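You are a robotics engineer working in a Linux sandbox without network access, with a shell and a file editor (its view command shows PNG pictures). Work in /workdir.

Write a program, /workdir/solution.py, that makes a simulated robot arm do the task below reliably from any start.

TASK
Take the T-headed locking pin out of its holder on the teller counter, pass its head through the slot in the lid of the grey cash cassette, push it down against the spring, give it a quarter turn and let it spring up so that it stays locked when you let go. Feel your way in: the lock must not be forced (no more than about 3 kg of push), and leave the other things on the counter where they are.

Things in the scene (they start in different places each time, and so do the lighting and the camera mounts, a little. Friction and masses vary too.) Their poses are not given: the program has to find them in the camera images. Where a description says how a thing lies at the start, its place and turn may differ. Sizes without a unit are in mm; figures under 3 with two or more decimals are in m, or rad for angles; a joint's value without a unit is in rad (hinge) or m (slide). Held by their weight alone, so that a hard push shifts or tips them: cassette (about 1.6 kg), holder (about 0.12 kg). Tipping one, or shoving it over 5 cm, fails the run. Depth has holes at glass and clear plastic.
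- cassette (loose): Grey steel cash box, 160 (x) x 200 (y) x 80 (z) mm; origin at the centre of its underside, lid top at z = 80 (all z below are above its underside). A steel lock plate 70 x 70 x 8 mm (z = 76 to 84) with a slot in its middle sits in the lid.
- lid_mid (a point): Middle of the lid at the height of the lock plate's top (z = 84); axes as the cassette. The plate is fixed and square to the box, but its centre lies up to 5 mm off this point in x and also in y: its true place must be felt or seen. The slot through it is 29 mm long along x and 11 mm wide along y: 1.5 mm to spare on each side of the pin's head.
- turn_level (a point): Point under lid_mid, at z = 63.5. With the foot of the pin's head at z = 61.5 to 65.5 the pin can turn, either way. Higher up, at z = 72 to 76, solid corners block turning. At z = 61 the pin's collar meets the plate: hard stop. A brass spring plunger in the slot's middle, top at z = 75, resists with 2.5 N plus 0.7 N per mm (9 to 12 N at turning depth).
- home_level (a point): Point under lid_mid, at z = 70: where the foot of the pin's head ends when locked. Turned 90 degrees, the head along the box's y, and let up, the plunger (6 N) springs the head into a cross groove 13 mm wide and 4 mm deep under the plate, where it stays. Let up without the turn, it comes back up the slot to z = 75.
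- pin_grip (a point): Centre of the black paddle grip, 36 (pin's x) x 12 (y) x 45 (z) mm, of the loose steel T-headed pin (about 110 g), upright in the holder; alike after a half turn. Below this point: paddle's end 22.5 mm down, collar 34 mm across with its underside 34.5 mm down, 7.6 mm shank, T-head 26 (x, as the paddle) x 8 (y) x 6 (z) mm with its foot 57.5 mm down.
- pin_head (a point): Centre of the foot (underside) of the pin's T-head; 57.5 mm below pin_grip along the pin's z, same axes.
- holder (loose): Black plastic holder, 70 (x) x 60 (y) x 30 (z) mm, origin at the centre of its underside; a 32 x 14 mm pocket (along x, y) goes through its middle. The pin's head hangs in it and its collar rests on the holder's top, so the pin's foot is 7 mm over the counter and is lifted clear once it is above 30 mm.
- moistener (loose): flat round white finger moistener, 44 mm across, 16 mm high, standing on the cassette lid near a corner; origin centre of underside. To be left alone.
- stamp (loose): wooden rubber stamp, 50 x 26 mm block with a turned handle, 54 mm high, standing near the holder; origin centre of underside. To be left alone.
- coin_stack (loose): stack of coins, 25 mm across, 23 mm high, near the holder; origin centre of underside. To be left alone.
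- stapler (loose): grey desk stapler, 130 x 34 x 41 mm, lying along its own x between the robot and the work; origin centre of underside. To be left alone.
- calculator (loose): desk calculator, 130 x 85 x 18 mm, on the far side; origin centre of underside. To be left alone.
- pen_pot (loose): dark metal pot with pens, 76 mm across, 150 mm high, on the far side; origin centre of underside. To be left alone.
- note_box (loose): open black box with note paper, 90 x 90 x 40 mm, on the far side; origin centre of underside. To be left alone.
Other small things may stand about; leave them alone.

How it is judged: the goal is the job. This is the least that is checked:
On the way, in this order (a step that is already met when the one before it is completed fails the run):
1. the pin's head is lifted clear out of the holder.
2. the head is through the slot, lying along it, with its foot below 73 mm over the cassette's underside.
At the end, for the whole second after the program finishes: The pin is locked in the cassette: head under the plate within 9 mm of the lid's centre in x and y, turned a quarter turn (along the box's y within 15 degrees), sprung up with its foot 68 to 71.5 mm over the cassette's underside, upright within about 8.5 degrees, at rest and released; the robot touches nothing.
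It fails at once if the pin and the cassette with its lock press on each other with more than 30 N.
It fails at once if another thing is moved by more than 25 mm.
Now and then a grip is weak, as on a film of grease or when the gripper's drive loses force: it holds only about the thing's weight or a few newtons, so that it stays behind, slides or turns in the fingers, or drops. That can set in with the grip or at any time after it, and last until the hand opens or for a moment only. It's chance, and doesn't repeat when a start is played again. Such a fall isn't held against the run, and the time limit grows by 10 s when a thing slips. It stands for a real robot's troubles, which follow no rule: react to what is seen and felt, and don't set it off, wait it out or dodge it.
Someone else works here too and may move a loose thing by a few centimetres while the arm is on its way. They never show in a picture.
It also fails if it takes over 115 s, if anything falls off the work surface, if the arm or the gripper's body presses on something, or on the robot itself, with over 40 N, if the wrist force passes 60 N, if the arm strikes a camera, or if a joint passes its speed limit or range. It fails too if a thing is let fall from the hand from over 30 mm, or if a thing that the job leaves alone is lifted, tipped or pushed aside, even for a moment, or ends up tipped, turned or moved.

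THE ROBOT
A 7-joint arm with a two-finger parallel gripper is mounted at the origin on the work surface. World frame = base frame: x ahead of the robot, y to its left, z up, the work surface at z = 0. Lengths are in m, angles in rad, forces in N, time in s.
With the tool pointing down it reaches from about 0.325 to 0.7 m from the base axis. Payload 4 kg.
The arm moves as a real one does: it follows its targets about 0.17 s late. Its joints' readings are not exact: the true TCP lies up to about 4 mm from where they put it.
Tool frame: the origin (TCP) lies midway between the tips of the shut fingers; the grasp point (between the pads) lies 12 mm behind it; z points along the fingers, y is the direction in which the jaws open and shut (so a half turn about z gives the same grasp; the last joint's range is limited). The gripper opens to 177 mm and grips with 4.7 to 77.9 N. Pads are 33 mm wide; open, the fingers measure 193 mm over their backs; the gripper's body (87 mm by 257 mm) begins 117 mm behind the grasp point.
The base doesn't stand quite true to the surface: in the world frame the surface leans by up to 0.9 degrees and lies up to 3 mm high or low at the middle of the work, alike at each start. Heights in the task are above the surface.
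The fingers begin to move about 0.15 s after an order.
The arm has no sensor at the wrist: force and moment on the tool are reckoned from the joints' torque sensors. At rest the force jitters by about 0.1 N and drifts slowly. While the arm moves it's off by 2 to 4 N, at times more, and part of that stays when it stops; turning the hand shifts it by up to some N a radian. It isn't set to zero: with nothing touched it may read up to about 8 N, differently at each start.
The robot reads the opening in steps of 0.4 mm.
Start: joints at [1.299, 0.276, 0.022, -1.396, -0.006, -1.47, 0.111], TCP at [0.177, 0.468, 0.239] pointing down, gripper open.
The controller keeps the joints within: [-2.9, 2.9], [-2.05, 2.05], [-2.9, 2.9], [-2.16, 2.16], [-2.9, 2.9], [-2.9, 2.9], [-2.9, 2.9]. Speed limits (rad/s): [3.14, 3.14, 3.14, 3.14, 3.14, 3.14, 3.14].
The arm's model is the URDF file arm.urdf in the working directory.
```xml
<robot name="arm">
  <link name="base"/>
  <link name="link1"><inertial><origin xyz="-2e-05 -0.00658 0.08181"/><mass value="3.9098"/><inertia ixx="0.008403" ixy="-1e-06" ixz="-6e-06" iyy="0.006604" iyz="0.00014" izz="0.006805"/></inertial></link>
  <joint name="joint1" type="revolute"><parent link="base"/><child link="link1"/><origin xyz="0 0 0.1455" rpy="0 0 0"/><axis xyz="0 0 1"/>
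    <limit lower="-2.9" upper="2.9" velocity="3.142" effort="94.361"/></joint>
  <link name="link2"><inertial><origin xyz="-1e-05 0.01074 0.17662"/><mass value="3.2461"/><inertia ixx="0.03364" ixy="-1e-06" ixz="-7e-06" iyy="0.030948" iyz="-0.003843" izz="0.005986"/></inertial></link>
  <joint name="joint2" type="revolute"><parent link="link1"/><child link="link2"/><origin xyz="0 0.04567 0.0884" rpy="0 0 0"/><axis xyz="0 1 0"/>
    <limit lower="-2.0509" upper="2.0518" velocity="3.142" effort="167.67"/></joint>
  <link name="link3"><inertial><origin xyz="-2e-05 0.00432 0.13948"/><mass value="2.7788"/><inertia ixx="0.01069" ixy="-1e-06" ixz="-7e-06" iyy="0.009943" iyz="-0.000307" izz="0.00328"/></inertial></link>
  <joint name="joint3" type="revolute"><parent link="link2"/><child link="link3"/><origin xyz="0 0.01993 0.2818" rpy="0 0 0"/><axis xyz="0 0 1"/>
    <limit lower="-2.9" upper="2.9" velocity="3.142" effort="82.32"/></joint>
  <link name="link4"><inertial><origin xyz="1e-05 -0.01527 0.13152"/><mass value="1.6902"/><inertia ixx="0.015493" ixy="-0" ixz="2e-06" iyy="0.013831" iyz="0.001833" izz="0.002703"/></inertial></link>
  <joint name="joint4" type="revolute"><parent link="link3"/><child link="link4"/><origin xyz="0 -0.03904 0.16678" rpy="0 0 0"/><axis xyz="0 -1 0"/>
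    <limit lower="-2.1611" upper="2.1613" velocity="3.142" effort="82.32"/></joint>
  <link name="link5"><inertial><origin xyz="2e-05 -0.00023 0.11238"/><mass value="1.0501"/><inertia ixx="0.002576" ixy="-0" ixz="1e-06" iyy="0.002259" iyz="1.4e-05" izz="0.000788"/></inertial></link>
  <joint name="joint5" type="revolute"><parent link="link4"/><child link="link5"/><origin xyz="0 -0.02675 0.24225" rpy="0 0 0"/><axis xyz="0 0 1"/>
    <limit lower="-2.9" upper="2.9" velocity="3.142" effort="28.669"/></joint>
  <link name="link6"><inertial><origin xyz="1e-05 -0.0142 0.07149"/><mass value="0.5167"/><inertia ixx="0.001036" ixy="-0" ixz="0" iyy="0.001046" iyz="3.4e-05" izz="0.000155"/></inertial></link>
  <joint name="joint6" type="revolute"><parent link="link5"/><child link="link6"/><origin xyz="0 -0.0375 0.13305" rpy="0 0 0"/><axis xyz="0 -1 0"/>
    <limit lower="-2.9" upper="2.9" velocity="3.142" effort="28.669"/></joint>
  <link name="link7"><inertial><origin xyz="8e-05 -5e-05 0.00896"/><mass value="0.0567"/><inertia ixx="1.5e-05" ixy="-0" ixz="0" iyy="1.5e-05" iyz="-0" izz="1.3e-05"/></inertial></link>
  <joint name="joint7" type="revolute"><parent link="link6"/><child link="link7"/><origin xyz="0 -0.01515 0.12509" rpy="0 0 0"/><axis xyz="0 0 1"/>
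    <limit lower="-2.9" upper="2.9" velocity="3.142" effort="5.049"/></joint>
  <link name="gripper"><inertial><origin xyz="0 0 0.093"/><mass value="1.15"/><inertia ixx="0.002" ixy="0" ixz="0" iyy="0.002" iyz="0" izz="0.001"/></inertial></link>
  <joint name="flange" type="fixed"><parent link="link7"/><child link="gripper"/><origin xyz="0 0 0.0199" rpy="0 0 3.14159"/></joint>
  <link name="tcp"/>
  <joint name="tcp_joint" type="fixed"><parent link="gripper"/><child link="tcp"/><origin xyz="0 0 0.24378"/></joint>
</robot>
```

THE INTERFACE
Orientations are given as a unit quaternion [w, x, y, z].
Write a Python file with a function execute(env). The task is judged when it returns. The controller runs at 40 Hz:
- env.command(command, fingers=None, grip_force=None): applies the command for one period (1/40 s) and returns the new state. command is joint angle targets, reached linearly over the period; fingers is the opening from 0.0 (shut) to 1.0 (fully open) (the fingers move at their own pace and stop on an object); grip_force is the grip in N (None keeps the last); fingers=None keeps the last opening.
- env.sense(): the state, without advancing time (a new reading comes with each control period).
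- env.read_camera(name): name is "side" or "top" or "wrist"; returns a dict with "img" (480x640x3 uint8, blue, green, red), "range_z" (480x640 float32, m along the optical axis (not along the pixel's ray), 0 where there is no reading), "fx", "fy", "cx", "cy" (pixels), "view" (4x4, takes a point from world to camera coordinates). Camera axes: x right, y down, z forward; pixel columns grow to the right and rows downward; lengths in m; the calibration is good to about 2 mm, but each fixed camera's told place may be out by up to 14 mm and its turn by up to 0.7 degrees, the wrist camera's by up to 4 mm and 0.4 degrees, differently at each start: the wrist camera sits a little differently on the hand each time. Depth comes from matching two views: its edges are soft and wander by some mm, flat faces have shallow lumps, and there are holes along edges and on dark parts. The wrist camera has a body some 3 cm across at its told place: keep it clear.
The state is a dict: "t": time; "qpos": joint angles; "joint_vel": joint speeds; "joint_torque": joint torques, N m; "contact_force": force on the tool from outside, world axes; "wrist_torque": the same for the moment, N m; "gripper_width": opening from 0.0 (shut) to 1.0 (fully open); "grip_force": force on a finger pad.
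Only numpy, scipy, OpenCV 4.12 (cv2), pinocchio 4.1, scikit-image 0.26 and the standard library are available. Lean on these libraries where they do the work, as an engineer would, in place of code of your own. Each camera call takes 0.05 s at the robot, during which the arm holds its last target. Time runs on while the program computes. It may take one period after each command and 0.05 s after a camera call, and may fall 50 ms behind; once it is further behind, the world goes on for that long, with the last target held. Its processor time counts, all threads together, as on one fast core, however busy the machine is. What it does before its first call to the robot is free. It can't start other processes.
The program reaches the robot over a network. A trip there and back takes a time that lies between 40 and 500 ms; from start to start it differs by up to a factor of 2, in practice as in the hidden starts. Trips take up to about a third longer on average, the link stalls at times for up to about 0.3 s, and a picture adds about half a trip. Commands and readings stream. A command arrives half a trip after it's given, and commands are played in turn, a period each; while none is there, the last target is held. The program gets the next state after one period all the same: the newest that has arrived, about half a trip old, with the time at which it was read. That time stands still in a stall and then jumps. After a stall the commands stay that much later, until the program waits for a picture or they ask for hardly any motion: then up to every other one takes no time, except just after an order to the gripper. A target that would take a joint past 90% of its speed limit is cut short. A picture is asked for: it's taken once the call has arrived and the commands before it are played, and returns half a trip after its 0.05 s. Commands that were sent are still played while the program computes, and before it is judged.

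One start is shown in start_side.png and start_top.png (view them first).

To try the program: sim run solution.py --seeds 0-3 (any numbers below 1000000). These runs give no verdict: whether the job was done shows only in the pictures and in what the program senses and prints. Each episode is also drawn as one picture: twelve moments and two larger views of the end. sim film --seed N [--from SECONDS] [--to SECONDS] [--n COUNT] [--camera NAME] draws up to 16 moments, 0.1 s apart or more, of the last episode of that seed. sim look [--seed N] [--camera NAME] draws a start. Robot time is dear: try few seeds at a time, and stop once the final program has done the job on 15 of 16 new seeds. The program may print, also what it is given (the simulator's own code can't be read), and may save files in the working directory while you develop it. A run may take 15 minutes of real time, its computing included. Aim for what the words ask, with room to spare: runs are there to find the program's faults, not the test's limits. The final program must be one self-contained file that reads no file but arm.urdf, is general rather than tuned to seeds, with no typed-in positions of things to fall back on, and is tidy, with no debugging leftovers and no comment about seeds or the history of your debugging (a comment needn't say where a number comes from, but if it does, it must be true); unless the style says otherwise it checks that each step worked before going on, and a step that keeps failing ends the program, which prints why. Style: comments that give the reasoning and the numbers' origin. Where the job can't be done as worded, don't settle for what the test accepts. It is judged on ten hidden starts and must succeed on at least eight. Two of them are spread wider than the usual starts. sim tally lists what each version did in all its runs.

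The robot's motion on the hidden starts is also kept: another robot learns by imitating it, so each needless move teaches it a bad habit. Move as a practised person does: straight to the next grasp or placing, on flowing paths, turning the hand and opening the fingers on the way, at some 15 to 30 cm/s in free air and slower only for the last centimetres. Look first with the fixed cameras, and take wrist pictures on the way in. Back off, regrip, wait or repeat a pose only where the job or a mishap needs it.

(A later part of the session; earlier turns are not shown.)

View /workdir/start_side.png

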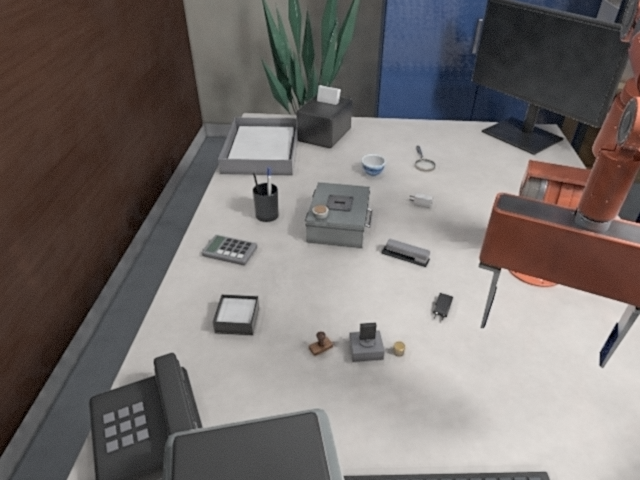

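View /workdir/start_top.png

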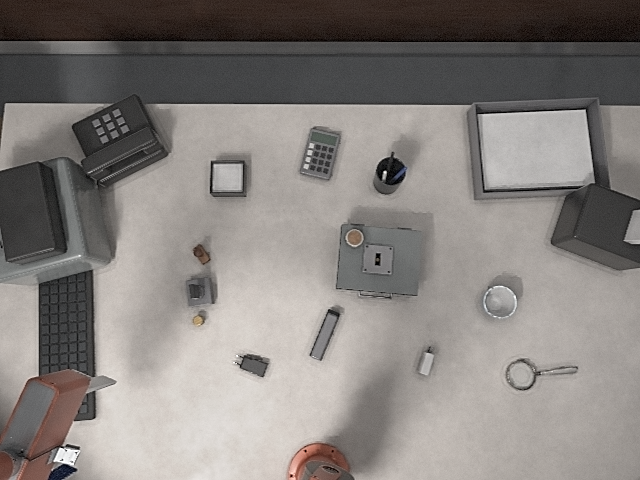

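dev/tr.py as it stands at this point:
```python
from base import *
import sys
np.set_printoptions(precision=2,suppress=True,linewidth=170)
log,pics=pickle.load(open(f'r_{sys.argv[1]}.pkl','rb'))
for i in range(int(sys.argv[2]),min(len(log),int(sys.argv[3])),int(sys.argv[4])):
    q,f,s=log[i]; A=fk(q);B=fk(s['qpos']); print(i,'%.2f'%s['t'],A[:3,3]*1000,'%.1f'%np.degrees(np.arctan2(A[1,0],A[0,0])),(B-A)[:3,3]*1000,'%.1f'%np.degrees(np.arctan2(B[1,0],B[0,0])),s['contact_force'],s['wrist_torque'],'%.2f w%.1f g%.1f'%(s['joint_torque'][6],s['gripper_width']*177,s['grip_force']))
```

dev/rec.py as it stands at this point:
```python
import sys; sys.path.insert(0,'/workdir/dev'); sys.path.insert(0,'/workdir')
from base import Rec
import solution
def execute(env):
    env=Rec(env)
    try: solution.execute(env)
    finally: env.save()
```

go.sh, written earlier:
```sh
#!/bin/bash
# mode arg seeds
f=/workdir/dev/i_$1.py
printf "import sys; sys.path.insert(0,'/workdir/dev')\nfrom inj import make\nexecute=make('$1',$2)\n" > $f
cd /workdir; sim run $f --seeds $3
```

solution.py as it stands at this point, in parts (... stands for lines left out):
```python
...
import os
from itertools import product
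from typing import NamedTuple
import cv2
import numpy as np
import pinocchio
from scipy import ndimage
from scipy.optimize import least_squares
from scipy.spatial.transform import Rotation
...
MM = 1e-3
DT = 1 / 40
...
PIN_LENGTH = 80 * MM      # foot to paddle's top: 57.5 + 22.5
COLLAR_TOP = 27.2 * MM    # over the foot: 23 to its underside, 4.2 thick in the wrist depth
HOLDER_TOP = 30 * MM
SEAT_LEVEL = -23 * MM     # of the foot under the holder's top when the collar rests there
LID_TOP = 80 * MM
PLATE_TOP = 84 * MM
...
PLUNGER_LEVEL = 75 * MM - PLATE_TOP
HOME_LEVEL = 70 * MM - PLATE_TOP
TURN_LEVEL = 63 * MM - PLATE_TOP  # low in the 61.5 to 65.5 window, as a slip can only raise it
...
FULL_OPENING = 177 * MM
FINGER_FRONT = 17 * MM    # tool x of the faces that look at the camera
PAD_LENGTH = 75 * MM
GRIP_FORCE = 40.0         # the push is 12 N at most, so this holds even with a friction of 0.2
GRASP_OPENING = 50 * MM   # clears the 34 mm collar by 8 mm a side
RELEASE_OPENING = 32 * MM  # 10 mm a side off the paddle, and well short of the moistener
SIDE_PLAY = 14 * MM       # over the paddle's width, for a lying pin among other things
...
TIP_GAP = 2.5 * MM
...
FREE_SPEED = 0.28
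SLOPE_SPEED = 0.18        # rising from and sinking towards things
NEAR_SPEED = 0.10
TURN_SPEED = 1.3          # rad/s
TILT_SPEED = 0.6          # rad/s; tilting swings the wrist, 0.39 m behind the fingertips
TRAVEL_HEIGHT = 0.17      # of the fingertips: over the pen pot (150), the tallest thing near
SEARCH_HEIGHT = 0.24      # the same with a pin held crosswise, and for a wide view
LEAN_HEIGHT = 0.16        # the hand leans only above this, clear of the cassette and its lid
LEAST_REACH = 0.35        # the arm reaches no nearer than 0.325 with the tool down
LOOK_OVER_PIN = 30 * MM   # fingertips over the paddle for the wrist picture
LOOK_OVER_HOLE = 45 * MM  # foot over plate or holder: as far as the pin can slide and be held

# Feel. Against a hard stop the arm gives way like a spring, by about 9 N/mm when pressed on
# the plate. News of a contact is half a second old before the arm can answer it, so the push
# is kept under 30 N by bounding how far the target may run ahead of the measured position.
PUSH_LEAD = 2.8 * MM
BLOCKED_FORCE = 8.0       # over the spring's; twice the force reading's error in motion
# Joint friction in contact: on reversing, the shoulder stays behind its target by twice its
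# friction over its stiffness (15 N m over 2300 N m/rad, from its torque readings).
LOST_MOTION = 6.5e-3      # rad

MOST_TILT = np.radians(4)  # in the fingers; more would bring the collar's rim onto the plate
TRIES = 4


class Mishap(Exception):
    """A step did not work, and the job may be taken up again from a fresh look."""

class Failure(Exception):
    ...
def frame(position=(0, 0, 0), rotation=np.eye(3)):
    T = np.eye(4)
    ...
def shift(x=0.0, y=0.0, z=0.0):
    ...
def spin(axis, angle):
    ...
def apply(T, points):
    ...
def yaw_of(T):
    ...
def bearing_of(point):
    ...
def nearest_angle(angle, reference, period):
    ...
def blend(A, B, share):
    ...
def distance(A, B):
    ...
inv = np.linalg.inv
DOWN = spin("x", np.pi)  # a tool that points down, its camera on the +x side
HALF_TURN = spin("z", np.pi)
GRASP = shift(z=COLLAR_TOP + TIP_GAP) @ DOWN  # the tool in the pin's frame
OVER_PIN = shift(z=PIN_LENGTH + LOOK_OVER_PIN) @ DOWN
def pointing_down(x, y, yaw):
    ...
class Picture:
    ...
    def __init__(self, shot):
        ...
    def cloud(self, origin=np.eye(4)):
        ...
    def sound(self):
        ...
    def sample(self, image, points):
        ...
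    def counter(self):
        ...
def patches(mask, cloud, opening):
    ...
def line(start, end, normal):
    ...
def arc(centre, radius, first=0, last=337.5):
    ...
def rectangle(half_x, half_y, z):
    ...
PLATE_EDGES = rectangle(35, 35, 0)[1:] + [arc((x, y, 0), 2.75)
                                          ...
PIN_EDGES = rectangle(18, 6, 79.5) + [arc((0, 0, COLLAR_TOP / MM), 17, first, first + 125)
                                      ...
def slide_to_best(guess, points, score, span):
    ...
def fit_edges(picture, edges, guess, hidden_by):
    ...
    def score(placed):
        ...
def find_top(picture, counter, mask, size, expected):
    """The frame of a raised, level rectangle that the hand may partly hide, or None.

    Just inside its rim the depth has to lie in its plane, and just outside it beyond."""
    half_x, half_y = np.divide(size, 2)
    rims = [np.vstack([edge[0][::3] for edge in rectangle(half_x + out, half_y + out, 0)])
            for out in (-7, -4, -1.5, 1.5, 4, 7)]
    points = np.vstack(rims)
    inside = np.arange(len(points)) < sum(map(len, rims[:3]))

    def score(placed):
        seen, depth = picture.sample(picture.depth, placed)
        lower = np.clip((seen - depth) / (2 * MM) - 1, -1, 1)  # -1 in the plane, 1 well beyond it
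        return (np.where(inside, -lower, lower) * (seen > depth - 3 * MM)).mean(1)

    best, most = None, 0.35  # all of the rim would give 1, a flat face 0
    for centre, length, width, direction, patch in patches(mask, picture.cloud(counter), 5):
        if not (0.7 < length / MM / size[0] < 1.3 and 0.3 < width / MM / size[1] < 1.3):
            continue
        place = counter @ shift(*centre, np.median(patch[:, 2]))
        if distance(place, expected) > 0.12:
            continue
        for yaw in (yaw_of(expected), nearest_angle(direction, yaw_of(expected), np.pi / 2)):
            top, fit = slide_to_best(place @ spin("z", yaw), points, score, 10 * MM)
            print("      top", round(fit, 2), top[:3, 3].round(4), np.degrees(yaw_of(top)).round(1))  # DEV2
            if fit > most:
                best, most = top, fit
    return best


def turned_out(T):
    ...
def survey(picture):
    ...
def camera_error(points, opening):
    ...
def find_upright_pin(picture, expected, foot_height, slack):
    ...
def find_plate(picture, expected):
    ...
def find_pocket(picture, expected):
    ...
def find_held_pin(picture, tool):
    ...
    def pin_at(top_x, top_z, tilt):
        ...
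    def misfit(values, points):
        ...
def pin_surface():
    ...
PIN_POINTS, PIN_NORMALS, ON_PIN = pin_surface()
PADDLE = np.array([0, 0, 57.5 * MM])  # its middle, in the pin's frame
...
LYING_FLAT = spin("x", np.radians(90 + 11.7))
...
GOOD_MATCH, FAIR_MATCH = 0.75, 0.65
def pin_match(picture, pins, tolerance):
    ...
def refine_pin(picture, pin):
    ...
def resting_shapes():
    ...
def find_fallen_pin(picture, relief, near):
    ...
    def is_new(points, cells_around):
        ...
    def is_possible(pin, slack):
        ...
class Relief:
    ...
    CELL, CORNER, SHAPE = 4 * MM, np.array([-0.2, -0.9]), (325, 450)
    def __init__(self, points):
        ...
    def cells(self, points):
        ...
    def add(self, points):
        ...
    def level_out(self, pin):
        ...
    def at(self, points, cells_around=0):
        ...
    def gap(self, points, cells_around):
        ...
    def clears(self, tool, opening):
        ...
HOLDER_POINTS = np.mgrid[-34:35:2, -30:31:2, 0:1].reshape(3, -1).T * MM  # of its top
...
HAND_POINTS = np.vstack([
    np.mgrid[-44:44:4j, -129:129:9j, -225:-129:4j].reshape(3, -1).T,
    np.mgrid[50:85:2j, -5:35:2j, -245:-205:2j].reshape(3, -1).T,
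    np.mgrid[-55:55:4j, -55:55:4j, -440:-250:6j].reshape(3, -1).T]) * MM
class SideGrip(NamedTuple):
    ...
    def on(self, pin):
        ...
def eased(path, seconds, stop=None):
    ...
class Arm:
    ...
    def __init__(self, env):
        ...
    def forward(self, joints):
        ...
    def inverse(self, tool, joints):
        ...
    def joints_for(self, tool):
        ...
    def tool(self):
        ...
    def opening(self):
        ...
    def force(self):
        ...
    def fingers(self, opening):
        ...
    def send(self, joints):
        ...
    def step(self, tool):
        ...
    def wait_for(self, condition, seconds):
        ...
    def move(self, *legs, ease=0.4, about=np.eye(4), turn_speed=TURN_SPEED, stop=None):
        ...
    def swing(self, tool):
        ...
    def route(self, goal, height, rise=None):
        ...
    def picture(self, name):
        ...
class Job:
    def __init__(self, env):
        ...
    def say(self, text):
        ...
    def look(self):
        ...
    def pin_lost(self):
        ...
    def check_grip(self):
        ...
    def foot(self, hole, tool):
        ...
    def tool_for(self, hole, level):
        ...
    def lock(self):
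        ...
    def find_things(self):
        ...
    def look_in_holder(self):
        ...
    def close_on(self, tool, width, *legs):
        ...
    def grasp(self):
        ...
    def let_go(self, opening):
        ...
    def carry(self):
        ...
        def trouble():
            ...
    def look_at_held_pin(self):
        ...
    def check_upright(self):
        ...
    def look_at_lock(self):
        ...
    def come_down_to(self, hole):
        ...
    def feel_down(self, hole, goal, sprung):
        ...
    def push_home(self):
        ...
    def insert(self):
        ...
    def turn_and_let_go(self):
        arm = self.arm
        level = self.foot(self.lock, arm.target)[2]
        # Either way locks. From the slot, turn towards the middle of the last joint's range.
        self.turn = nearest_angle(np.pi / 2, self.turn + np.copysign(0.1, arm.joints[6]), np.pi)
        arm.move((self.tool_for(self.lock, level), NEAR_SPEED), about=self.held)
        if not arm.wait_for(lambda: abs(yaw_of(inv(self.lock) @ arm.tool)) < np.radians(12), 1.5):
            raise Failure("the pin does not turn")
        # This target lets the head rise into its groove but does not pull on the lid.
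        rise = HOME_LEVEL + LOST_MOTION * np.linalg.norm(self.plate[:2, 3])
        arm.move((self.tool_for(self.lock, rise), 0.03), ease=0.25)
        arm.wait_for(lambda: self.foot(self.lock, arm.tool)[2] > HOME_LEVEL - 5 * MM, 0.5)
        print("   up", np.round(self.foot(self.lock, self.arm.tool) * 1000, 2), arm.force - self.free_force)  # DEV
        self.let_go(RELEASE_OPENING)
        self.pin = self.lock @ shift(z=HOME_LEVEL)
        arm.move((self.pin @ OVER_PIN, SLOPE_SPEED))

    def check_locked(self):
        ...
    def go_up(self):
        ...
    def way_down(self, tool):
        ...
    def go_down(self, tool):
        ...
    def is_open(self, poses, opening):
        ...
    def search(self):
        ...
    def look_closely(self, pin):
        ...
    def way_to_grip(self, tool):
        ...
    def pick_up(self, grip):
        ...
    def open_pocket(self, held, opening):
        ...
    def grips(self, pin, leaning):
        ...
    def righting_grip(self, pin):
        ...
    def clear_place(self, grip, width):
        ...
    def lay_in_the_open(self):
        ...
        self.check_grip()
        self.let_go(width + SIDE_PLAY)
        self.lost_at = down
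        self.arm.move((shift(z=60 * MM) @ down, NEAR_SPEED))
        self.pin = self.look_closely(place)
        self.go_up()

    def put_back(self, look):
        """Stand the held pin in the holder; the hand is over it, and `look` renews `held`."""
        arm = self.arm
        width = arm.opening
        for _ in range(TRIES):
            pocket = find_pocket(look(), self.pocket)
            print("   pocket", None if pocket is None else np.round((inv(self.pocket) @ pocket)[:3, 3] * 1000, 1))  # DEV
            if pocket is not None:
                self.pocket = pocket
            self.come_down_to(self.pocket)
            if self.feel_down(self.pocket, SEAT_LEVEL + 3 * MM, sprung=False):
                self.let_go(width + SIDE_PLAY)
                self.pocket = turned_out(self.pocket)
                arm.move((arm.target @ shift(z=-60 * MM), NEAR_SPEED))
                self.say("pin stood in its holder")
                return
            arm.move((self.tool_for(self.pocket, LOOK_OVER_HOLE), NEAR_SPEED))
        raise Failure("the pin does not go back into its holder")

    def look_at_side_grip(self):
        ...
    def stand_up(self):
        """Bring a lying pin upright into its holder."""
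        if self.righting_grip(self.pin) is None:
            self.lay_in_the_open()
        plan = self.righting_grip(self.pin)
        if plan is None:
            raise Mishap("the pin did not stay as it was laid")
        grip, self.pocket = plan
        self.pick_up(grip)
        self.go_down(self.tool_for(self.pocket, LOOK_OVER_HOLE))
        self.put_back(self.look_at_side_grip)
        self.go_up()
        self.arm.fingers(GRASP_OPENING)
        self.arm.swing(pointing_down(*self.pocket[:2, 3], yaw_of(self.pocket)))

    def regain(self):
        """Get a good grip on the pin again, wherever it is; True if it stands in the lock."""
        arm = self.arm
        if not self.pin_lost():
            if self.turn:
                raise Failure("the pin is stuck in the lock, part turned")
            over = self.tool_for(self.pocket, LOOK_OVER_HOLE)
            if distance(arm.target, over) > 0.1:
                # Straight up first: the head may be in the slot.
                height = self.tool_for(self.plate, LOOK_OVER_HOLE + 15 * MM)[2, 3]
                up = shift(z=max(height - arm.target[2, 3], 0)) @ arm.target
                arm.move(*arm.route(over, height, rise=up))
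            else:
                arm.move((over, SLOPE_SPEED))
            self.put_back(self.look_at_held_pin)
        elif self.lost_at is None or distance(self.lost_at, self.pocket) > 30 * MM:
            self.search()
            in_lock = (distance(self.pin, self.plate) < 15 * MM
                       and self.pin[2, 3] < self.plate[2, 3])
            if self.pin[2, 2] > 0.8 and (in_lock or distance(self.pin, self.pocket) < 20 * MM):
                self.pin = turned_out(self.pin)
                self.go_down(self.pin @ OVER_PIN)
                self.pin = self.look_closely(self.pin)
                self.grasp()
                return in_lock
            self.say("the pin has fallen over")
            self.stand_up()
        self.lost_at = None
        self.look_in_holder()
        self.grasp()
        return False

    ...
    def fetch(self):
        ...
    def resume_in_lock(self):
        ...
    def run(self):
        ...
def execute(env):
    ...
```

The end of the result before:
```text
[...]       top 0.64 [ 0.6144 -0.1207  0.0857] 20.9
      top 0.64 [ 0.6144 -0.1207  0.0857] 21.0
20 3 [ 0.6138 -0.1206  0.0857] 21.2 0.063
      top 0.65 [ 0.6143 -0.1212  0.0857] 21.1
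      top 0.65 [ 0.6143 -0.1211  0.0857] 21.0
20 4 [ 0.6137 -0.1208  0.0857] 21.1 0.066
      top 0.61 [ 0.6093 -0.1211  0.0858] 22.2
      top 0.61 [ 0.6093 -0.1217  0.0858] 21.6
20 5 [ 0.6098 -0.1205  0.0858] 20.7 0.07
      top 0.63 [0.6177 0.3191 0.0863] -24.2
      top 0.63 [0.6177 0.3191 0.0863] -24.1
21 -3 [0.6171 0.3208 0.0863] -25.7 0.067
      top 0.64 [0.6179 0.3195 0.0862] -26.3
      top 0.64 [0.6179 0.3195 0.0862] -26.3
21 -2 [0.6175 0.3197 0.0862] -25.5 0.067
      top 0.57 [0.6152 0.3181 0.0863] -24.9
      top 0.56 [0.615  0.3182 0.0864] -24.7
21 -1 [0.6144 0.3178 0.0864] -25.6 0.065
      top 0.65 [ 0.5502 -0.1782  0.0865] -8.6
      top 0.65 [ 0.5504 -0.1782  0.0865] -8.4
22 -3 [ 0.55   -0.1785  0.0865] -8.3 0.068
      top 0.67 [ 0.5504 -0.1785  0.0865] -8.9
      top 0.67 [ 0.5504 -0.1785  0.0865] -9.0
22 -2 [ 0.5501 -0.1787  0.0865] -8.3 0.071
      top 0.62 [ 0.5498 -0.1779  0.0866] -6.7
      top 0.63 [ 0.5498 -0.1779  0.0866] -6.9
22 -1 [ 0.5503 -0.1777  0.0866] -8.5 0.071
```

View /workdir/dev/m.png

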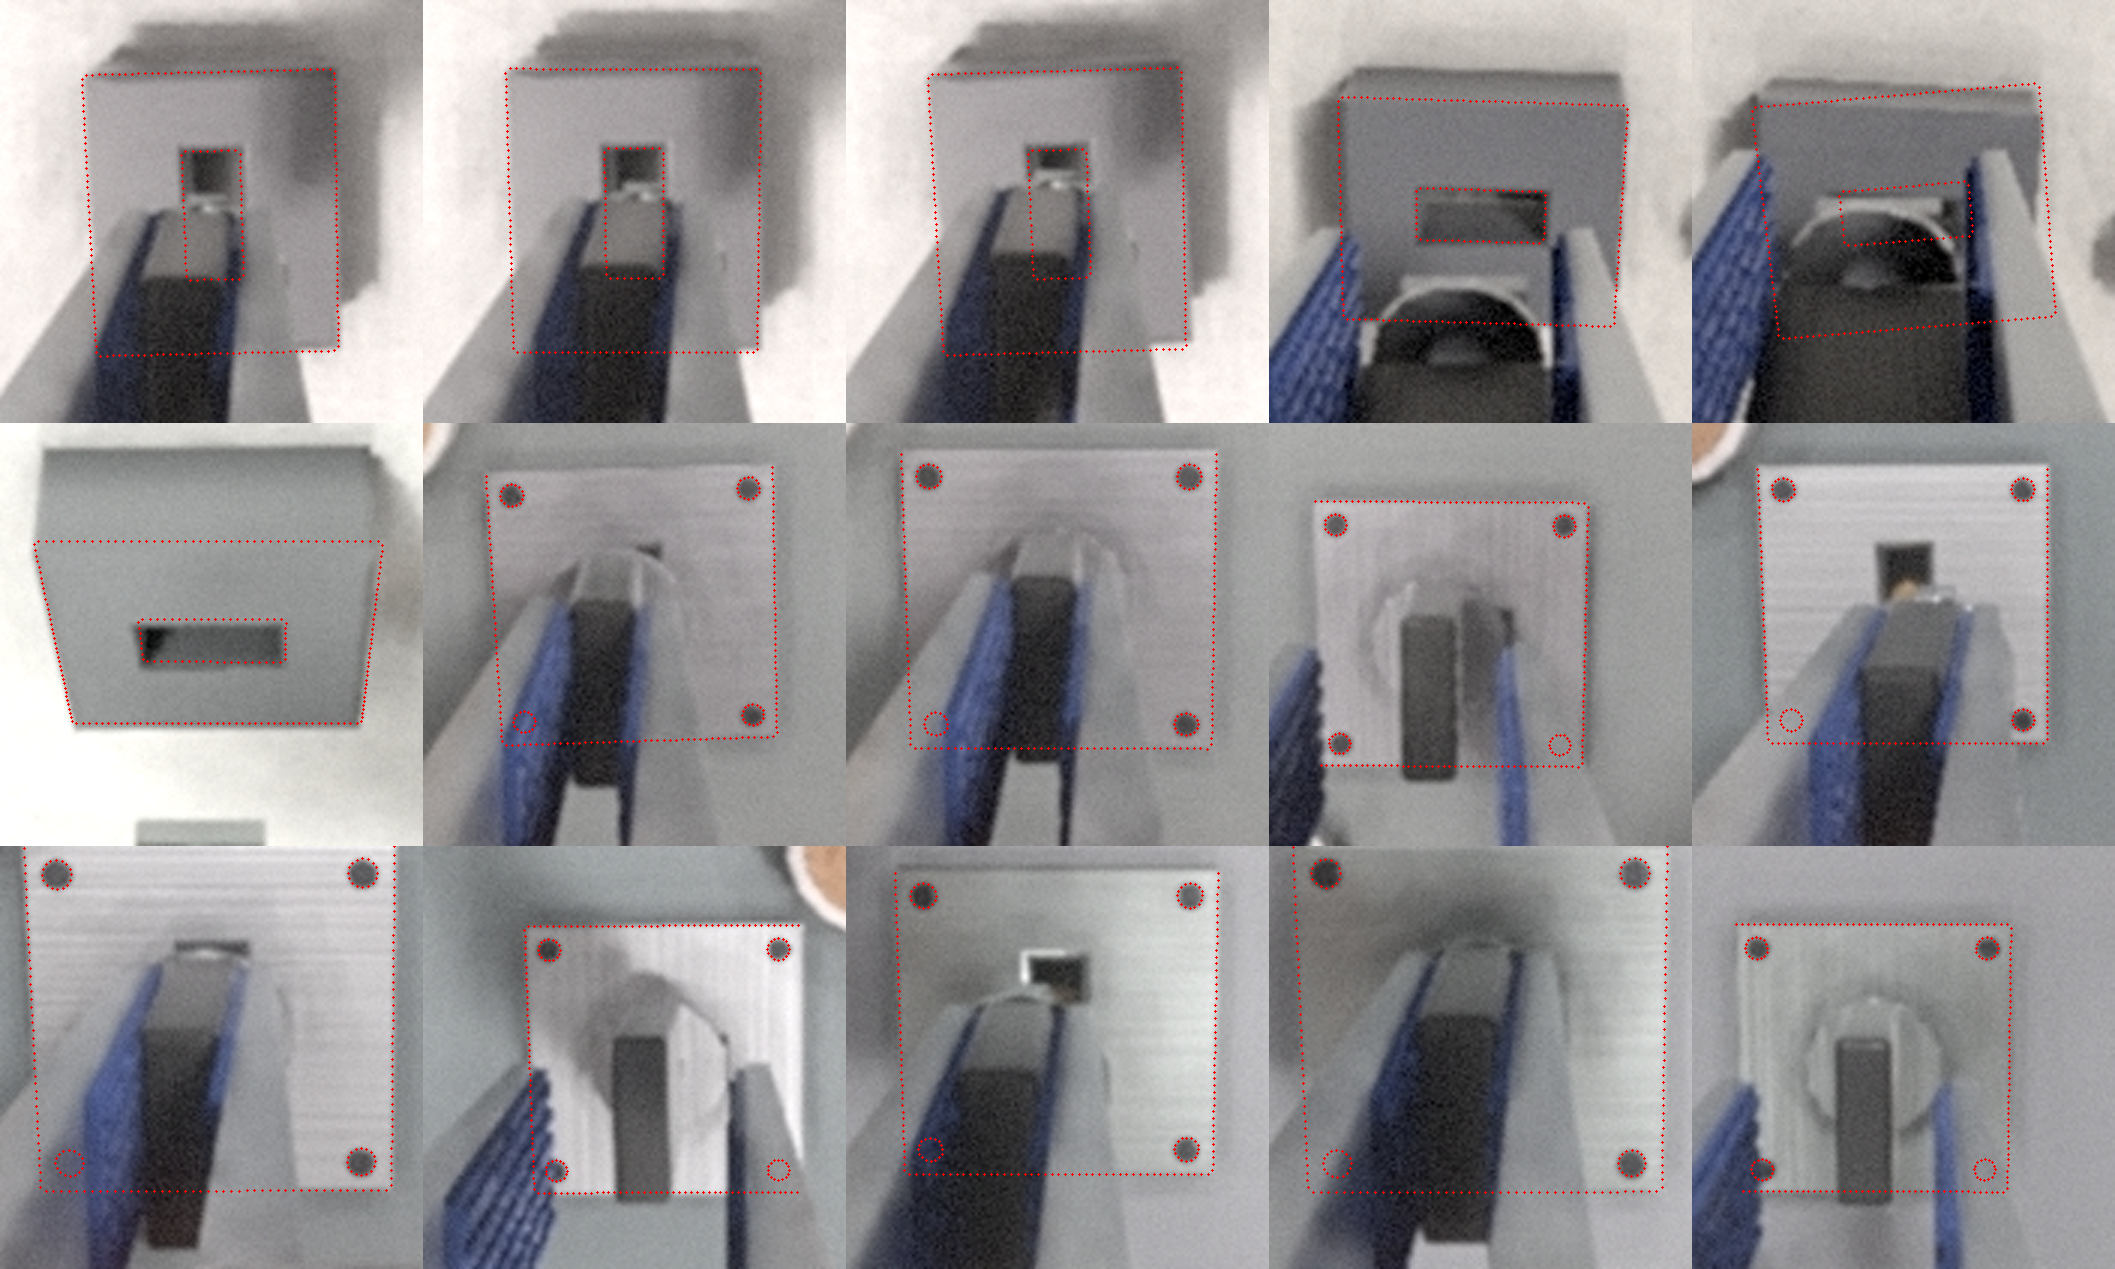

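```bash
cd /workdir/dev; python3 tr.py 20 370 620 6; echo; python3 tr.py 21 590 900 7
```

```text
370 11.61 [ 616.19 -120.2   144.81] 21.1 [-0.19 -0.03  5.34] 21.1 [ 0.85  1.83 -1.74] [-0.12  0.1  -0.22] -0.33 w11.6 g40.0
376 11.76 [ 616.17 -120.18  142.38] 21.1 [-0.09 -0.08  6.7 ] 21.1 [0.54 1.82 0.65] [-0.12  0.3  -0.22] -0.28 w11.6 g40.0
382 11.91 [ 616.17 -120.18  141.57] 21.1 [-0.06 -0.09  6.44] 21.1 [0.26 1.71 1.  ] [-0.14  0.37 -0.21] -0.16 w11.6 g40.0
388 12.05 [ 616.16 -120.17  140.45] 21.1 [-0.02 -0.1   6.17] 21.1 [0.07 1.93 1.74] [-0.19  0.44 -0.23] -0.20 w11.6 g40.0
394 12.21 [ 616.15 -120.16  139.04] 21.1 [ 0.05 -0.11  5.28] 21.1 [-0.23  1.93  3.17] [-0.18  0.49 -0.23] -0.17 w11.6 g40.0
400 12.36 [ 616.14 -120.16  138.59] 21.1 [ 0.16 -0.11  4.16] 21.1 [-0.11  1.94  4.56] [-0.16  0.54 -0.23] -0.11 w11.6 g40.0
406 12.49 [ 616.14 -120.16  138.58] 21.1 [ 0.17 -0.12  3.26] 21.1 [0.02 2.1  5.17] [-0.16  0.59 -0.27] -0.20 w11.6 g40.0
412 12.65 [ 616.14 -120.16  138.44] 21.1 [ 0.18 -0.11  2.27] 21.1 [0.2  1.84 6.08] [-0.16  0.66 -0.28] -0.19 w11.6 g40.0
418 12.79 [ 616.14 -120.15  137.51] 21.1 [ 0.19 -0.12  2.33] 21.1 [-0.19  2.28  6.85] [-0.17  0.68 -0.28] -0.19 w11.6 g40.0
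424 12.95 [ 616.13 -120.15  136.83] 21.1 [ 0.21 -0.13  2.73] 21.1 [-0.35  2.5   7.22] [-0.17  0.72 -0.28] -0.22 w11.6 g40.0
430 13.06 [ 616.13 -120.15  136.71] 21.1 [ 0.22 -0.13  2.78] 21.1 [-0.26  2.52  7.22] [-0.17  0.72 -0.3 ] -0.21 w11.6 g40.0
436 13.26 [ 616.13 -120.15  136.5 ] 21.1 [ 0.22 -0.13  2.2 ] 21.1 [-0.38  2.81  7.71] [-0.19  0.75 -0.31] -0.18 w11.6 g40.0
442 13.94 [ 616.13 -120.17  136.42] 20.5 [ 0.23 -0.11  1.28] 21.1 [-0.77  2.74  8.66] [-0.18  0.8  -0.28] -0.16 w11.6 g40.0
448 14.12 [ 616.19 -120.37  136.42] 14.4 [0.17 0.1  1.27] 21.1 [-0.77  2.69  8.56] [-0.18  0.8  -0.28] -0.19 w11.6 g40.0
454 14.28 [ 616.25 -120.74  136.42] 3.7 [0.11 0.46 1.27] 21.1 [-0.75  2.84  8.52] [-0.18  0.8  -0.28] -0.19 w11.6 g40.0
460 14.42 [ 616.23 -121.13  136.42] -7.3 [0.14 0.84 1.28] 21.0 [-0.52  2.71  8.39] [-0.21  0.79 -0.3 ] -0.13 w11.6 g40.0
466 14.57 [ 616.13 -121.51  136.41] -18.4 [0.52 1.22 1.31] 18.7 [-0.29  2.18  7.51] [-0.24  0.52 -0.24] -0.09 w11.6 g40.0
472 14.72 [ 615.97 -121.86  136.41] -29.4 [1.2  1.49 1.21] 10.8 [1.17 1.33 8.71] [-0.2   0.29 -0.23] -0.07 w11.6 g40.0
478 14.86 [ 615.74 -122.18  136.41] -40.4 [1.64 1.77 1.11] 1.8 [1.74 1.15 8.05] [-0.35  0.14 -0.23] -0.08 w11.6 g40.0
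484 15.02 [ 615.46 -122.45  136.41] -51.4 [2.01 2.01 1.07] -9.7 [1.28 0.53 8.99] [-0.29  0.1  -0.16] -0.02 w11.6 g40.0
490 15.17 [ 615.14 -122.65  136.42] -62.1 [2.36 2.1  1.06] -20.6 [2.1  0.21 9.1 ] [-0.18  0.11 -0.21] -0.07 w11.6 g40.0
496 15.32 [ 614.94 -122.74  136.42] -68.2 [2.56 1.91 1.06] -31.6 [2.17 1.28 8.74] [-0.21  0.12 -0.17] -0.02 w11.6 g40.0
502 15.45 [ 614.92 -122.75  136.42] -68.9 [2.58 1.66 1.05] -41.4 [1.75 2.04 8.86] [-0.21  0.12 -0.07] 0.07 w11.6 g40.0
508 15.61 [ 614.92 -122.75  136.42] -68.9 [2.57 1.34 1.01] -53.0 [1.69 1.88 9.24] [-0.19  0.08 -0.01] 0.15 w11.6 g40.0
514 15.75 [ 614.92 -122.75  136.6 ] -68.9 [2.44 1.15 0.5 ] -62.1 [2.   0.51 9.02] [-0.15  0.08 -0.1 ] 0.10 w11.6 g40.0
520 15.89 [ 614.95 -122.77  139.74] -68.9 [ 2.35  1.08 -2.82] -67.1 [0.77 2.52 9.12] [-0.26  0.02  0.17] 0.32 w11.6 g40.0
526 16.02 [ 614.98 -122.8   144.17] -68.9 [ 2.3   1.09 -7.3 ] -68.5 [0.83 2.77 8.92] [-0.28  0.05  0.2 ] 0.31 w11.6 g40.0
532 16.07 [ 615.01 -122.82  147.8 ] -68.9 [  2.26   1.11 -10.95] -68.6 [0.79 2.8  8.78] [-0.29  0.06  0.21] 0.35 w11.6 g40.0
538 16.37 [ 615.02 -122.83  148.23] -68.9 [  2.27   1.12 -11.36] -68.8 [1.04 2.67 8.65] [-0.28  0.06  0.17] 0.28 w11.6 g40.0
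544 16.51 [ 615.02 -122.83  148.23] -68.9 [  2.28   1.11 -10.99] -68.8 [1.06 2.25 8.26] [-0.28  0.08  0.15] 0.31 w11.6 g40.0
550 16.64 [ 615.02 -122.83  148.23] -68.9 [ 2.32  1.1  -9.69] -68.8 [1.46 2.71 6.71] [-0.32  0.15  0.14] 0.32 w11.6 g40.0
556 16.82 [ 615.02 -122.83  148.23] -68.9 [ 1.91  1.13 -7.56] -68.8 [ 3.74  1.51 -4.46] [-0.59 -0.62  0.1 ] 0.21 w11.6 g40.0
562 16.93 [ 615.02 -122.83  148.23] -68.9 [ 0.06  1.4  -7.09] -68.9 [  4.87   1.89 -10.25] [-0.27 -0.51 -0.01] -0.08 w11.6 g40.0
568 17.07 [ 615.02 -122.83  148.23] -68.9 [-2.85  1.79 -6.75] -68.9 [  3.14   2.66 -17.22] [-0.21  0.14 -0.01] -0.18 w11.6 g40.0
574 17.26 [ 615.02 -122.83  148.23] -68.9 [-1.42  0.6  -1.45] -68.9 [ 1.67  4.14 -2.67] [-0.19  0.14  0.17] 0.03 w14.9 g0.0
580 17.38 [ 615.   -122.75  149.74] -68.9 [1.76 0.09 1.61] -68.9 [ 1.09  3.37 -1.8 ] [-0.26  0.2   0.17] -0.05 w30.1 g0.0
586 17.57 [ 614.81 -122.08  163.34] -68.9 [  1.96  -0.59 -11.82] -68.9 [ 1.35  3.23 -1.63] [-0.25  0.18  0.16] -0.01 w32.0 g0.0
592 17.71 [ 614.6  -121.31  179.1 ] -68.9 [  2.16  -1.56 -27.54] -68.9 [ 1.26  3.46 -1.69] [-0.26  0.18  0.17] 0.02 w32.0 g0.0
598 17.85 [ 614.56 -121.18  181.76] -68.9 [  2.29  -1.78 -30.18] -68.9 [ 1.03  3.31 -1.98] [-0.26  0.19  0.17] 0.03 w32.0 g0.0

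590 18.28 [617.41 320.5  112.44] -25.8 [-0.    0.11  1.85] -25.8 [-0.66 -2.3   2.32] [ 0.31 -0.61 -0.37] -0.45 w12.0 g3.9
597 18.47 [617.36 320.55 108.9 ] -25.8 [0.17 0.12 4.59] -25.8 [-0.49 -2.29  3.18] [ 0.32 -0.59 -0.34] -0.48 w16.0 g0.0
604 18.57 [617.31 320.59 106.19] -25.8 [0.19 0.06 7.17] -25.8 [-0.52 -2.18  3.14] [ 0.3  -0.57 -0.34] -0.48 w16.0 g0.0
611 18.82 [617.31 320.59 106.  ] -25.8 [0.22 0.05 6.55] -25.8 [-0.34 -2.14  4.77] [ 0.24 -0.5  -0.32] -0.42 w12.0 g40.0
618 18.99 [617.3  320.6  105.28] -25.8 [0.19 0.05 4.17] -25.8 [-1.05 -2.6   6.98] [ 0.26 -0.65 -0.35] -0.46 w12.0 g40.0
625 19.16 [617.27 320.62 103.56] -25.8 [0.21 0.01 3.78] -25.8 [-1.2  -2.18  8.08] [ 0.36 -0.52 -0.34] -0.51 w12.0 g40.0
632 19.31 [617.25 320.64 102.36] -25.8 [ 0.23 -0.01  4.23] -25.8 [-1.62 -1.95  8.49] [ 0.38 -0.55 -0.31] -0.44 w12.0 g40.0
639 19.52 [617.24 320.65 101.51] -25.8 [ 0.23 -0.02  4.46] -25.8 [-1.38 -1.54  9.32] [ 0.35 -0.54 -0.26] -0.37 w12.0 g40.0
646 19.68 [617.22 320.66 100.6 ] -25.8 [ 0.23 -0.04  4.  ] -25.8 [-1.62 -1.55 10.13] [ 0.36 -0.55 -0.26] -0.39 w12.0 g40.0
653 19.88 [617.21 320.67 100.  ] -25.8 [ 0.22 -0.05  3.4 ] -25.8 [-1.43 -1.26 10.69] [ 0.36 -0.49 -0.25] -0.35 w12.0 g40.0
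660 20.06 [617.16 320.71  96.84] -25.8 [ 0.27 -0.09  6.18] -25.8 [-1.37 -1.26 10.88] [ 0.36 -0.44 -0.24] -0.38 w12.0 g40.0
667 20.18 [617.16 320.72  96.41] -25.8 [ 0.28 -0.09  6.13] -25.8 [-1.33 -1.34 11.33] [ 0.38 -0.45 -0.25] -0.39 w12.0 g40.0
674 20.41 [617.16 320.72  96.4 ] -25.8 [ 0.27 -0.1   5.19] -25.8 [-1.31 -1.48 11.91] [ 0.36 -0.3  -0.27] -0.37 w12.0 g40.0
681 20.57 [617.16 320.72  96.4 ] -25.8 [ 0.26 -0.1   3.16] -25.8 [-1.18 -2.   13.27] [ 0.44 -0.23 -0.36] -0.47 w12.0 g40.0
688 20.75 [617.16 320.72  96.4 ] -25.8 [ 0.28 -0.09  2.99] -25.8 [-2.32 -2.3  17.35] [ 0.48  0.12 -0.39] -0.52 w12.0 g40.0
695 21.46 [617.17 320.73  96.4 ] -24.7 [ 0.27 -0.11  2.98] -25.8 [-2.48 -2.59 18.01] [ 0.49  0.18 -0.41] -0.57 w12.0 g40.0
702 21.62 [617.3  320.82  96.39] -15.7 [ 0.15 -0.2   2.99] -25.8 [-2.43 -2.56 18.02] [ 0.49  0.17 -0.41] -0.57 w12.0 g40.0
709 21.82 [617.45 320.95  96.39] -2.9 [-0.01 -0.32  2.98] -25.8 [-2.26 -2.45 17.96] [ 0.48  0.19 -0.41] -0.56 w12.0 g40.0
716 22.00 [617.55 321.09  96.39] 10.0 [ 0.06 -0.41  2.99] -24.1 [-1.79 -2.23 17.73] [ 0.5   0.03 -0.41] -0.55 w12.0 g40.0
723 22.18 [617.62 321.22  96.39] 22.8 [ 0.33 -0.35  3.02] -16.0 [-1.65 -2.9  17.41] [ 0.76 -0.27 -0.51] -0.67 w12.0 g40.0
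730 22.27 [617.64 321.33  96.4 ] 35.7 [ 0.32 -0.46  3.03] -9.9 [-1.36 -2.87 17.69] [ 0.82 -0.25 -0.47] -0.63 w12.0 g40.0
737 22.50 [617.62 321.42  96.4 ] 48.6 [ 0.34 -0.51  3.02] 6.9 [-1.33 -0.11 20.87] [ 0.75 -0.16 -0.1 ] -0.27 w12.0 g40.0
744 22.69 [617.58 321.48  96.4 ] 60.2 [ 0.39 -0.57  3.02] 20.9 [-2.9  -0.47 20.41] [0.69 0.05 0.02] -0.10 w12.0 g40.0
751 22.86 [617.57 321.49  96.4 ] 64.1 [ 0.43 -0.59  3.04] 33.1 [-3.88 -0.04 21.5 ] [0.65 0.12 0.22] 0.04 w12.0 g40.0
758 23.05 [617.57 321.49  96.4 ] 64.2 [ 0.51 -0.57  3.07] 47.2 [-2.26  0.05 21.14] [0.54 0.45 0.02] -0.10 w12.0 g40.0
765 23.18 [617.57 321.48  96.59] 64.2 [ 0.55 -0.69  2.89] 55.6 [-2.11 -1.05 20.79] [0.62 0.53 0.03] -0.16 w12.0 g40.0
772 23.40 [617.63 321.43 100.51] 64.2 [ 0.54 -0.76 -1.01] 63.1 [-3.53 -0.14 19.74] [0.28 0.39 0.25] 0.09 w12.0 g40.0
779 23.53 [617.71 321.36 105.74] 64.2 [ 0.46 -0.69 -6.25] 63.9 [-3.52 -0.51 19.74] [0.32 0.39 0.24] 0.11 w12.0 g40.0
786 23.74 [617.8  321.29 110.91] 64.2 [  0.37  -0.64 -11.3 ] 64.1 [-2.43 -0.69 14.33] [0.33 0.13 0.22] 0.07 w12.0 g40.0
793 23.92 [617.83 321.27 112.84] 64.2 [  0.37  -0.63 -11.23] 64.1 [-1.6  -0.62  9.4 ] [ 0.27 -0.11  0.21] 0.07 w12.0 g40.0
800 24.01 [617.83 321.27 112.84] 64.2 [ 0.4  -0.63 -9.78] 64.1 [-1.73 -0.51  8.05] [ 0.23 -0.11  0.21] 0.14 w12.0 g40.0
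807 24.23 [617.83 321.27 112.84] 64.2 [ 0.48 -0.61 -5.6 ] 64.1 [-1.83 -0.04  4.89] [ 0.1  -0.14  0.22] 0.07 w12.0 g40.0
814 24.44 [617.83 321.27 112.84] 64.2 [-0.66 -1.12 -4.78] 64.1 [ 0.12  0.58 -8.21] [ 0.19 -0.67  0.21] 0.04 w12.0 g40.0
821 24.62 [617.83 321.27 112.84] 64.2 [-1.48 -1.56 -3.09] 64.1 [-1.74 -0.56 -1.64] [-0.   -0.12  0.17] -0.01 w14.9 g0.0
828 24.80 [617.86 321.2  115.6 ] 64.2 [ 0.18 -0.57 -4.07] 64.1 [-1.17 -0.53 -0.76] [-0.03 -0.14  0.16] 0.01 w31.6 g0.0
835 24.93 [618.08 320.68 136.86] 64.2 [  0.1    0.08 -24.99] 64.1 [-0.98 -0.53 -0.85] [-0.02 -0.1   0.12] -0.07 w32.0 g0.0
842 25.09 [618.39 319.96 166.41] 64.2 [ -0.1    0.9  -53.72] 64.1 [-0.8  -0.31 -1.09] [-0.04 -0.06  0.07] -0.08 w32.0 g0.0
849 25.30 [618.55 319.59 181.62] 64.2 [ -0.72   1.24 -65.66] 64.1 [-0.61  0.14 -1.92] [-0.12 -0.05  0.04] -0.16 w32.0 g0.0
```

```bash
cd /workdir; python3 - <<'E'
s=open('solution.py').read()
a=s.index("# Joint friction in contact"); b=s.index("MOST_TILT =")
s=s[:a]+"\n"+s[b:]
a=s.index("        # This target lets the head rise"); b=s.index('        print("   up"')
s=s[:a]+'''        # Let the spring raise the head. Joint friction holds the arm 3 to 5 mm under its target,
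        # but a target much over the groove could end in a pull on the lid; so the last of the
        # way is left to the spring, as the fingers open.
        arm.move((self.tool_for(self.lock, HOME_LEVEL + 2 * MM), 0.025), ease=0.25)
'''+s[b:]
s=s.replace('''        level = self.foot(self.lock, arm.target)[2]
        # Either way''','''        # If the pin slid down in the fingers, its collar is pressing on the plate: ease off.
        level = max(self.foot(self.lock, arm.target)[2], TURN_LEVEL - 1 * MM)
        # Either way''')
s=s.replace("best, most = None, 0.35  # all of the rim would give 1, a flat face 0","best, most = None, 0.42  # a rim that is all in view would give 1, a flat face 0")
s=s.replace('''            print("      top", round(fit, 2), top[:3, 3].round(4), np.degrees(yaw_of(top)).round(1))  # DEV2\n''','')
s=s.replace('''    def put_back(self, look):''','''    def beside_pocket(self):
        """A tool pose over the holder, set back so that the held pin does not hide it."""
        return self.tool_for(self.pocket, LOOK_OVER_HOLE) @ shift(x=-25 * MM)

    def put_back(self, look):''')
s=s.replace("arm.move((self.tool_for(self.pocket, LOOK_OVER_HOLE), NEAR_SPEED))","arm.move((self.tool_for(self.pocket, 15 * MM), 0.05), (self.beside_pocket(), NEAR_SPEED))")
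s=s.replace("self.go_down(self.tool_for(self.pocket, LOOK_OVER_HOLE))","self.go_down(self.beside_pocket())")
s=s.replace("over = self.tool_for(self.pocket, LOOK_OVER_HOLE)\n            if","over = self.beside_pocket()\n            if")
open('solution.py','w').write(s)
E
dev/go.sh drop 0.6 11;  dev/go.sh weak 0 13; sim run dev/rec.py --seeds 17-20
```

```text
seed 11: ran (50.35 s, 4.04 s of it while the program computed)
  peaks (forces smoothed over 0.04 s; joint_speed as a share of its limit): {'wrist_N': 19.85, 'joint_speed': 0.42}
  printed:
       cam [-2.81  1.61  2.17]
       pin off [16.4 14.6  3.3] 2.3 [ 0.398 -0.24   0.01 ]
      7.3 s  pin gripped
       INJECT drop 9.2
     10.2 s  the pin slipped out of the fingers
       search [0.475 0.109] 0.6467329266459453 [0.478 0.116 0.003]
       search [ 0.445 -0.028] 0.6313637215687337 [0.477 0.113 0.003]
       search [0.51  0.265] 0.558216204407457 [0.46  0.121 0.065]
       search [0.608 0.167] 0.6673821934433871 [0.476 0.114 0.003]
       search [0.368 0.167] 0.6946309529419349 [0.476 0.115 0.003]
     22.1 s  the pin has fallen over
       close 0.6619573423954219 [0.4766 0.1158 0.0032] [ 0.1 13.6 76.4]
       side 0.6561979715980677 [ 3.4 -8.7  1. ] [-8.5 -1.8  4.6]
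       pocket [-1.   4.  -0.7]
       side 0.6589006658142265 [ 1.  -0.2 -0.2] [-0.1 -0.3  1.3]
       pocket [ 0.5 -1.6  0.5]
       side 0.6718320527573479 [ 1.  -1.2 -0. ] [-0.4 -0.7  2.2]
       pocket [-0.  -0.3 -0. ]
       side 0.6877262727949851 [2.7 1.1 0.2] [ 0.4 -1.6  0.6]
       pocket [ 0.5 -0.1 -0. ]
     48.8 s  giving up: the pin does not go back into its holder
    saved 23
seed 11 drawn, picture: /workdir/pics/film_25_11.png
1 run
seed 13: ran (22.12 s, 0.3 s of it while the program computed)
  peaks (forces smoothed over 0.04 s; joint_speed as a share of its limit): {'wrist_N': 9.03, 'joint_speed': 0.41}
  printed:
       cam [ 0.23  2.73 -1.62]
       pin off [-3.3 -7.7  1.4] -8.5 [0.622 0.241 0.008]
      5.6 s  pin gripped
       INJECT weak 5.8
      6.3 s  the grip has gone weak
      7.3 s  the pin slipped out of the fingers
       pin off [-1.3 -1.7  0.1] -0.3 [0.62  0.24  0.008]
     10.2 s  pin gripped
       held [ -0.59 -50.49   0.83] 869
       plate off [-1.2  2.3  0.1] -2.2 [ 0.6171 -0.0596  0.0855]
       held [ -0.47 -50.61   0.07] 775
       foot True [ -0.92   0.07 -20.41] 8.641515397326184
     16.7 s  head through the slot, foot at 63.6 mm
       up [  0.83  -0.09 -19.72] 7.324754128857017
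       plate2 [-0.27  1.24  0.  ]
     20.6 s  pin let go: foot at 69.7 mm, turned 89 degrees, paddle 1.3 mm off the slot's middle
     20.6 s  locked
    saved 24
seed 13 drawn, picture: /workdir/pics/film_26_13.png
1 run
seed 17: ran (21.39 s, 0.29 s of it while the program computed)
  peaks (forces smoothed over 0.04 s; joint_speed as a share of its limit): {'wrist_N': 8.96, 'joint_speed': 0.4}
  printed:
       cam [ 2.61 -0.17 -2.15]
       pin off [18.5 -2.1  2. ] 14.8 [ 0.546 -0.199  0.009]
      7.5 s  pin gripped
       held [ -0.35 -50.59  -0.39] 815
       plate off [-3.2  0.6  0.3] 0.6 [0.5595 0.2515 0.0864]
       held [  0.06 -50.69  -0.25] 876
       foot True [ 5.700e-01  2.000e-02 -2.065e+01] 8.153365347206371
     15.5 s  head through the slot, foot at 63.4 mm
       up [  0.19  -1.48 -21.2 ] 8.531931297707757
       plate2 [-0.05  0.32 -0.01]
     19.8 s  pin let go: foot at 69.7 mm, turned 90 degrees, paddle 2.2 mm off the slot's middle
     19.8 s  locked
    saved 28
seed 18: ran (17.67 s, 0.27 s of it while the program computed)
  peaks (forces smoothed over 0.04 s; joint_speed as a share of its limit): {'wrist_N': 8.36, 'joint_speed': 0.41}
  printed:
       cam [-1.71  1.31 -3.14]
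       pin off [-3.9 -2.7  3.5] 4.4 [0.422 0.103 0.011]
      5.5 s  pin gripped
       held [ -0.51 -49.88   0.16] 909
       plate off [-5.   2.1 -1.7] -0.1 [ 0.63   -0.2265  0.0858]
       held [ -0.39 -49.99   0.47] 924
       foot True [  0.48   0.08 -20.3 ] 8.582453592030479
     12.2 s  head through the slot, foot at 63.7 mm
       up [  0.46  -0.39 -20.39] 7.022886568370401
       plate2 [-0.68 -0.01  0.05]
     16.1 s  pin let go: foot at 69.4 mm, turned 90 degrees, paddle 1.3 mm off the slot's middle
     16.1 s  locked
    saved 25
seed 19: ran (17.51 s, 0.33 s of it while the program computed)
  peaks (forces smoothed over 0.04 s; joint_speed as a share of its limit): {'wrist_N': 8.74, 'joint_speed': 0.41}
  printed:
       cam [-0.18 -1.39 -0.54]
       pin off [-3.7 -4.4  3.7] -0.1 [0.437 0.132 0.011]
      5.5 s  pin gripped
       held [ -1.18 -50.01   0.18] 799
       plate off [ 0.9 -5.1  0.4] 0.2 [ 0.4449 -0.1221  0.088 ]
       held [ -0.93 -50.01  -0.11] 770
       foot True [ -0.23  -0.03 -21.15] 10.024591083427678
     11.6 s  head through the slot, foot at 62.9 mm
       up [  1.92  -0.58 -21.37] 9.464509544746473
       plate2 [-1.12  1.18  0.11]
     16.0 s  pin let go: foot at 69.3 mm, turned 89 degrees, paddle 2.6 mm off the slot's middle
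     16.0 s  locked
    saved 26
seed 20: ran (18.55 s, 0.25 s of it while the program computed)
  peaks (forces smoothed over 0.04 s; joint_speed as a share of its limit): {'wrist_N': 8.84, 'joint_speed': 0.41}
  printed:
       cam [ 0.45  0.96 -0.86]
       pin off [11.2 11.2  1.7] -3.4 [0.637 0.144 0.009]
      5.9 s  pin gripped
       held [  0.23 -50.42   0.06] 908
       plate off [1.  2.8 1.8] -0.7 [ 0.483  -0.3478  0.0875]
       held [  0.34 -50.44  -0.24] 906
       foot True [ -0.22  -0.09 -20.39] 10.112035642001901
     13.2 s  head through the slot, foot at 63.6 mm
       up [  0.59  -0.07 -19.78] 10.089647385695326
       plate2 [1.11 0.25 0.05]
     17.1 s  pin let go: foot at 69.6 mm, turned 89 degrees, paddle 0.7 mm off the slot's middle
     17.1 s  locked
    saved 27
seed 17 drawn, picture: /workdir/pics/film_30_17.png
seed 18 drawn, picture: /workdir/pics/film_30_18.png
seed 19 drawn, picture: /workdir/pics/film_30_19.png
seed 20 drawn, picture: /workdir/pics/film_30_20.png
4 run
```

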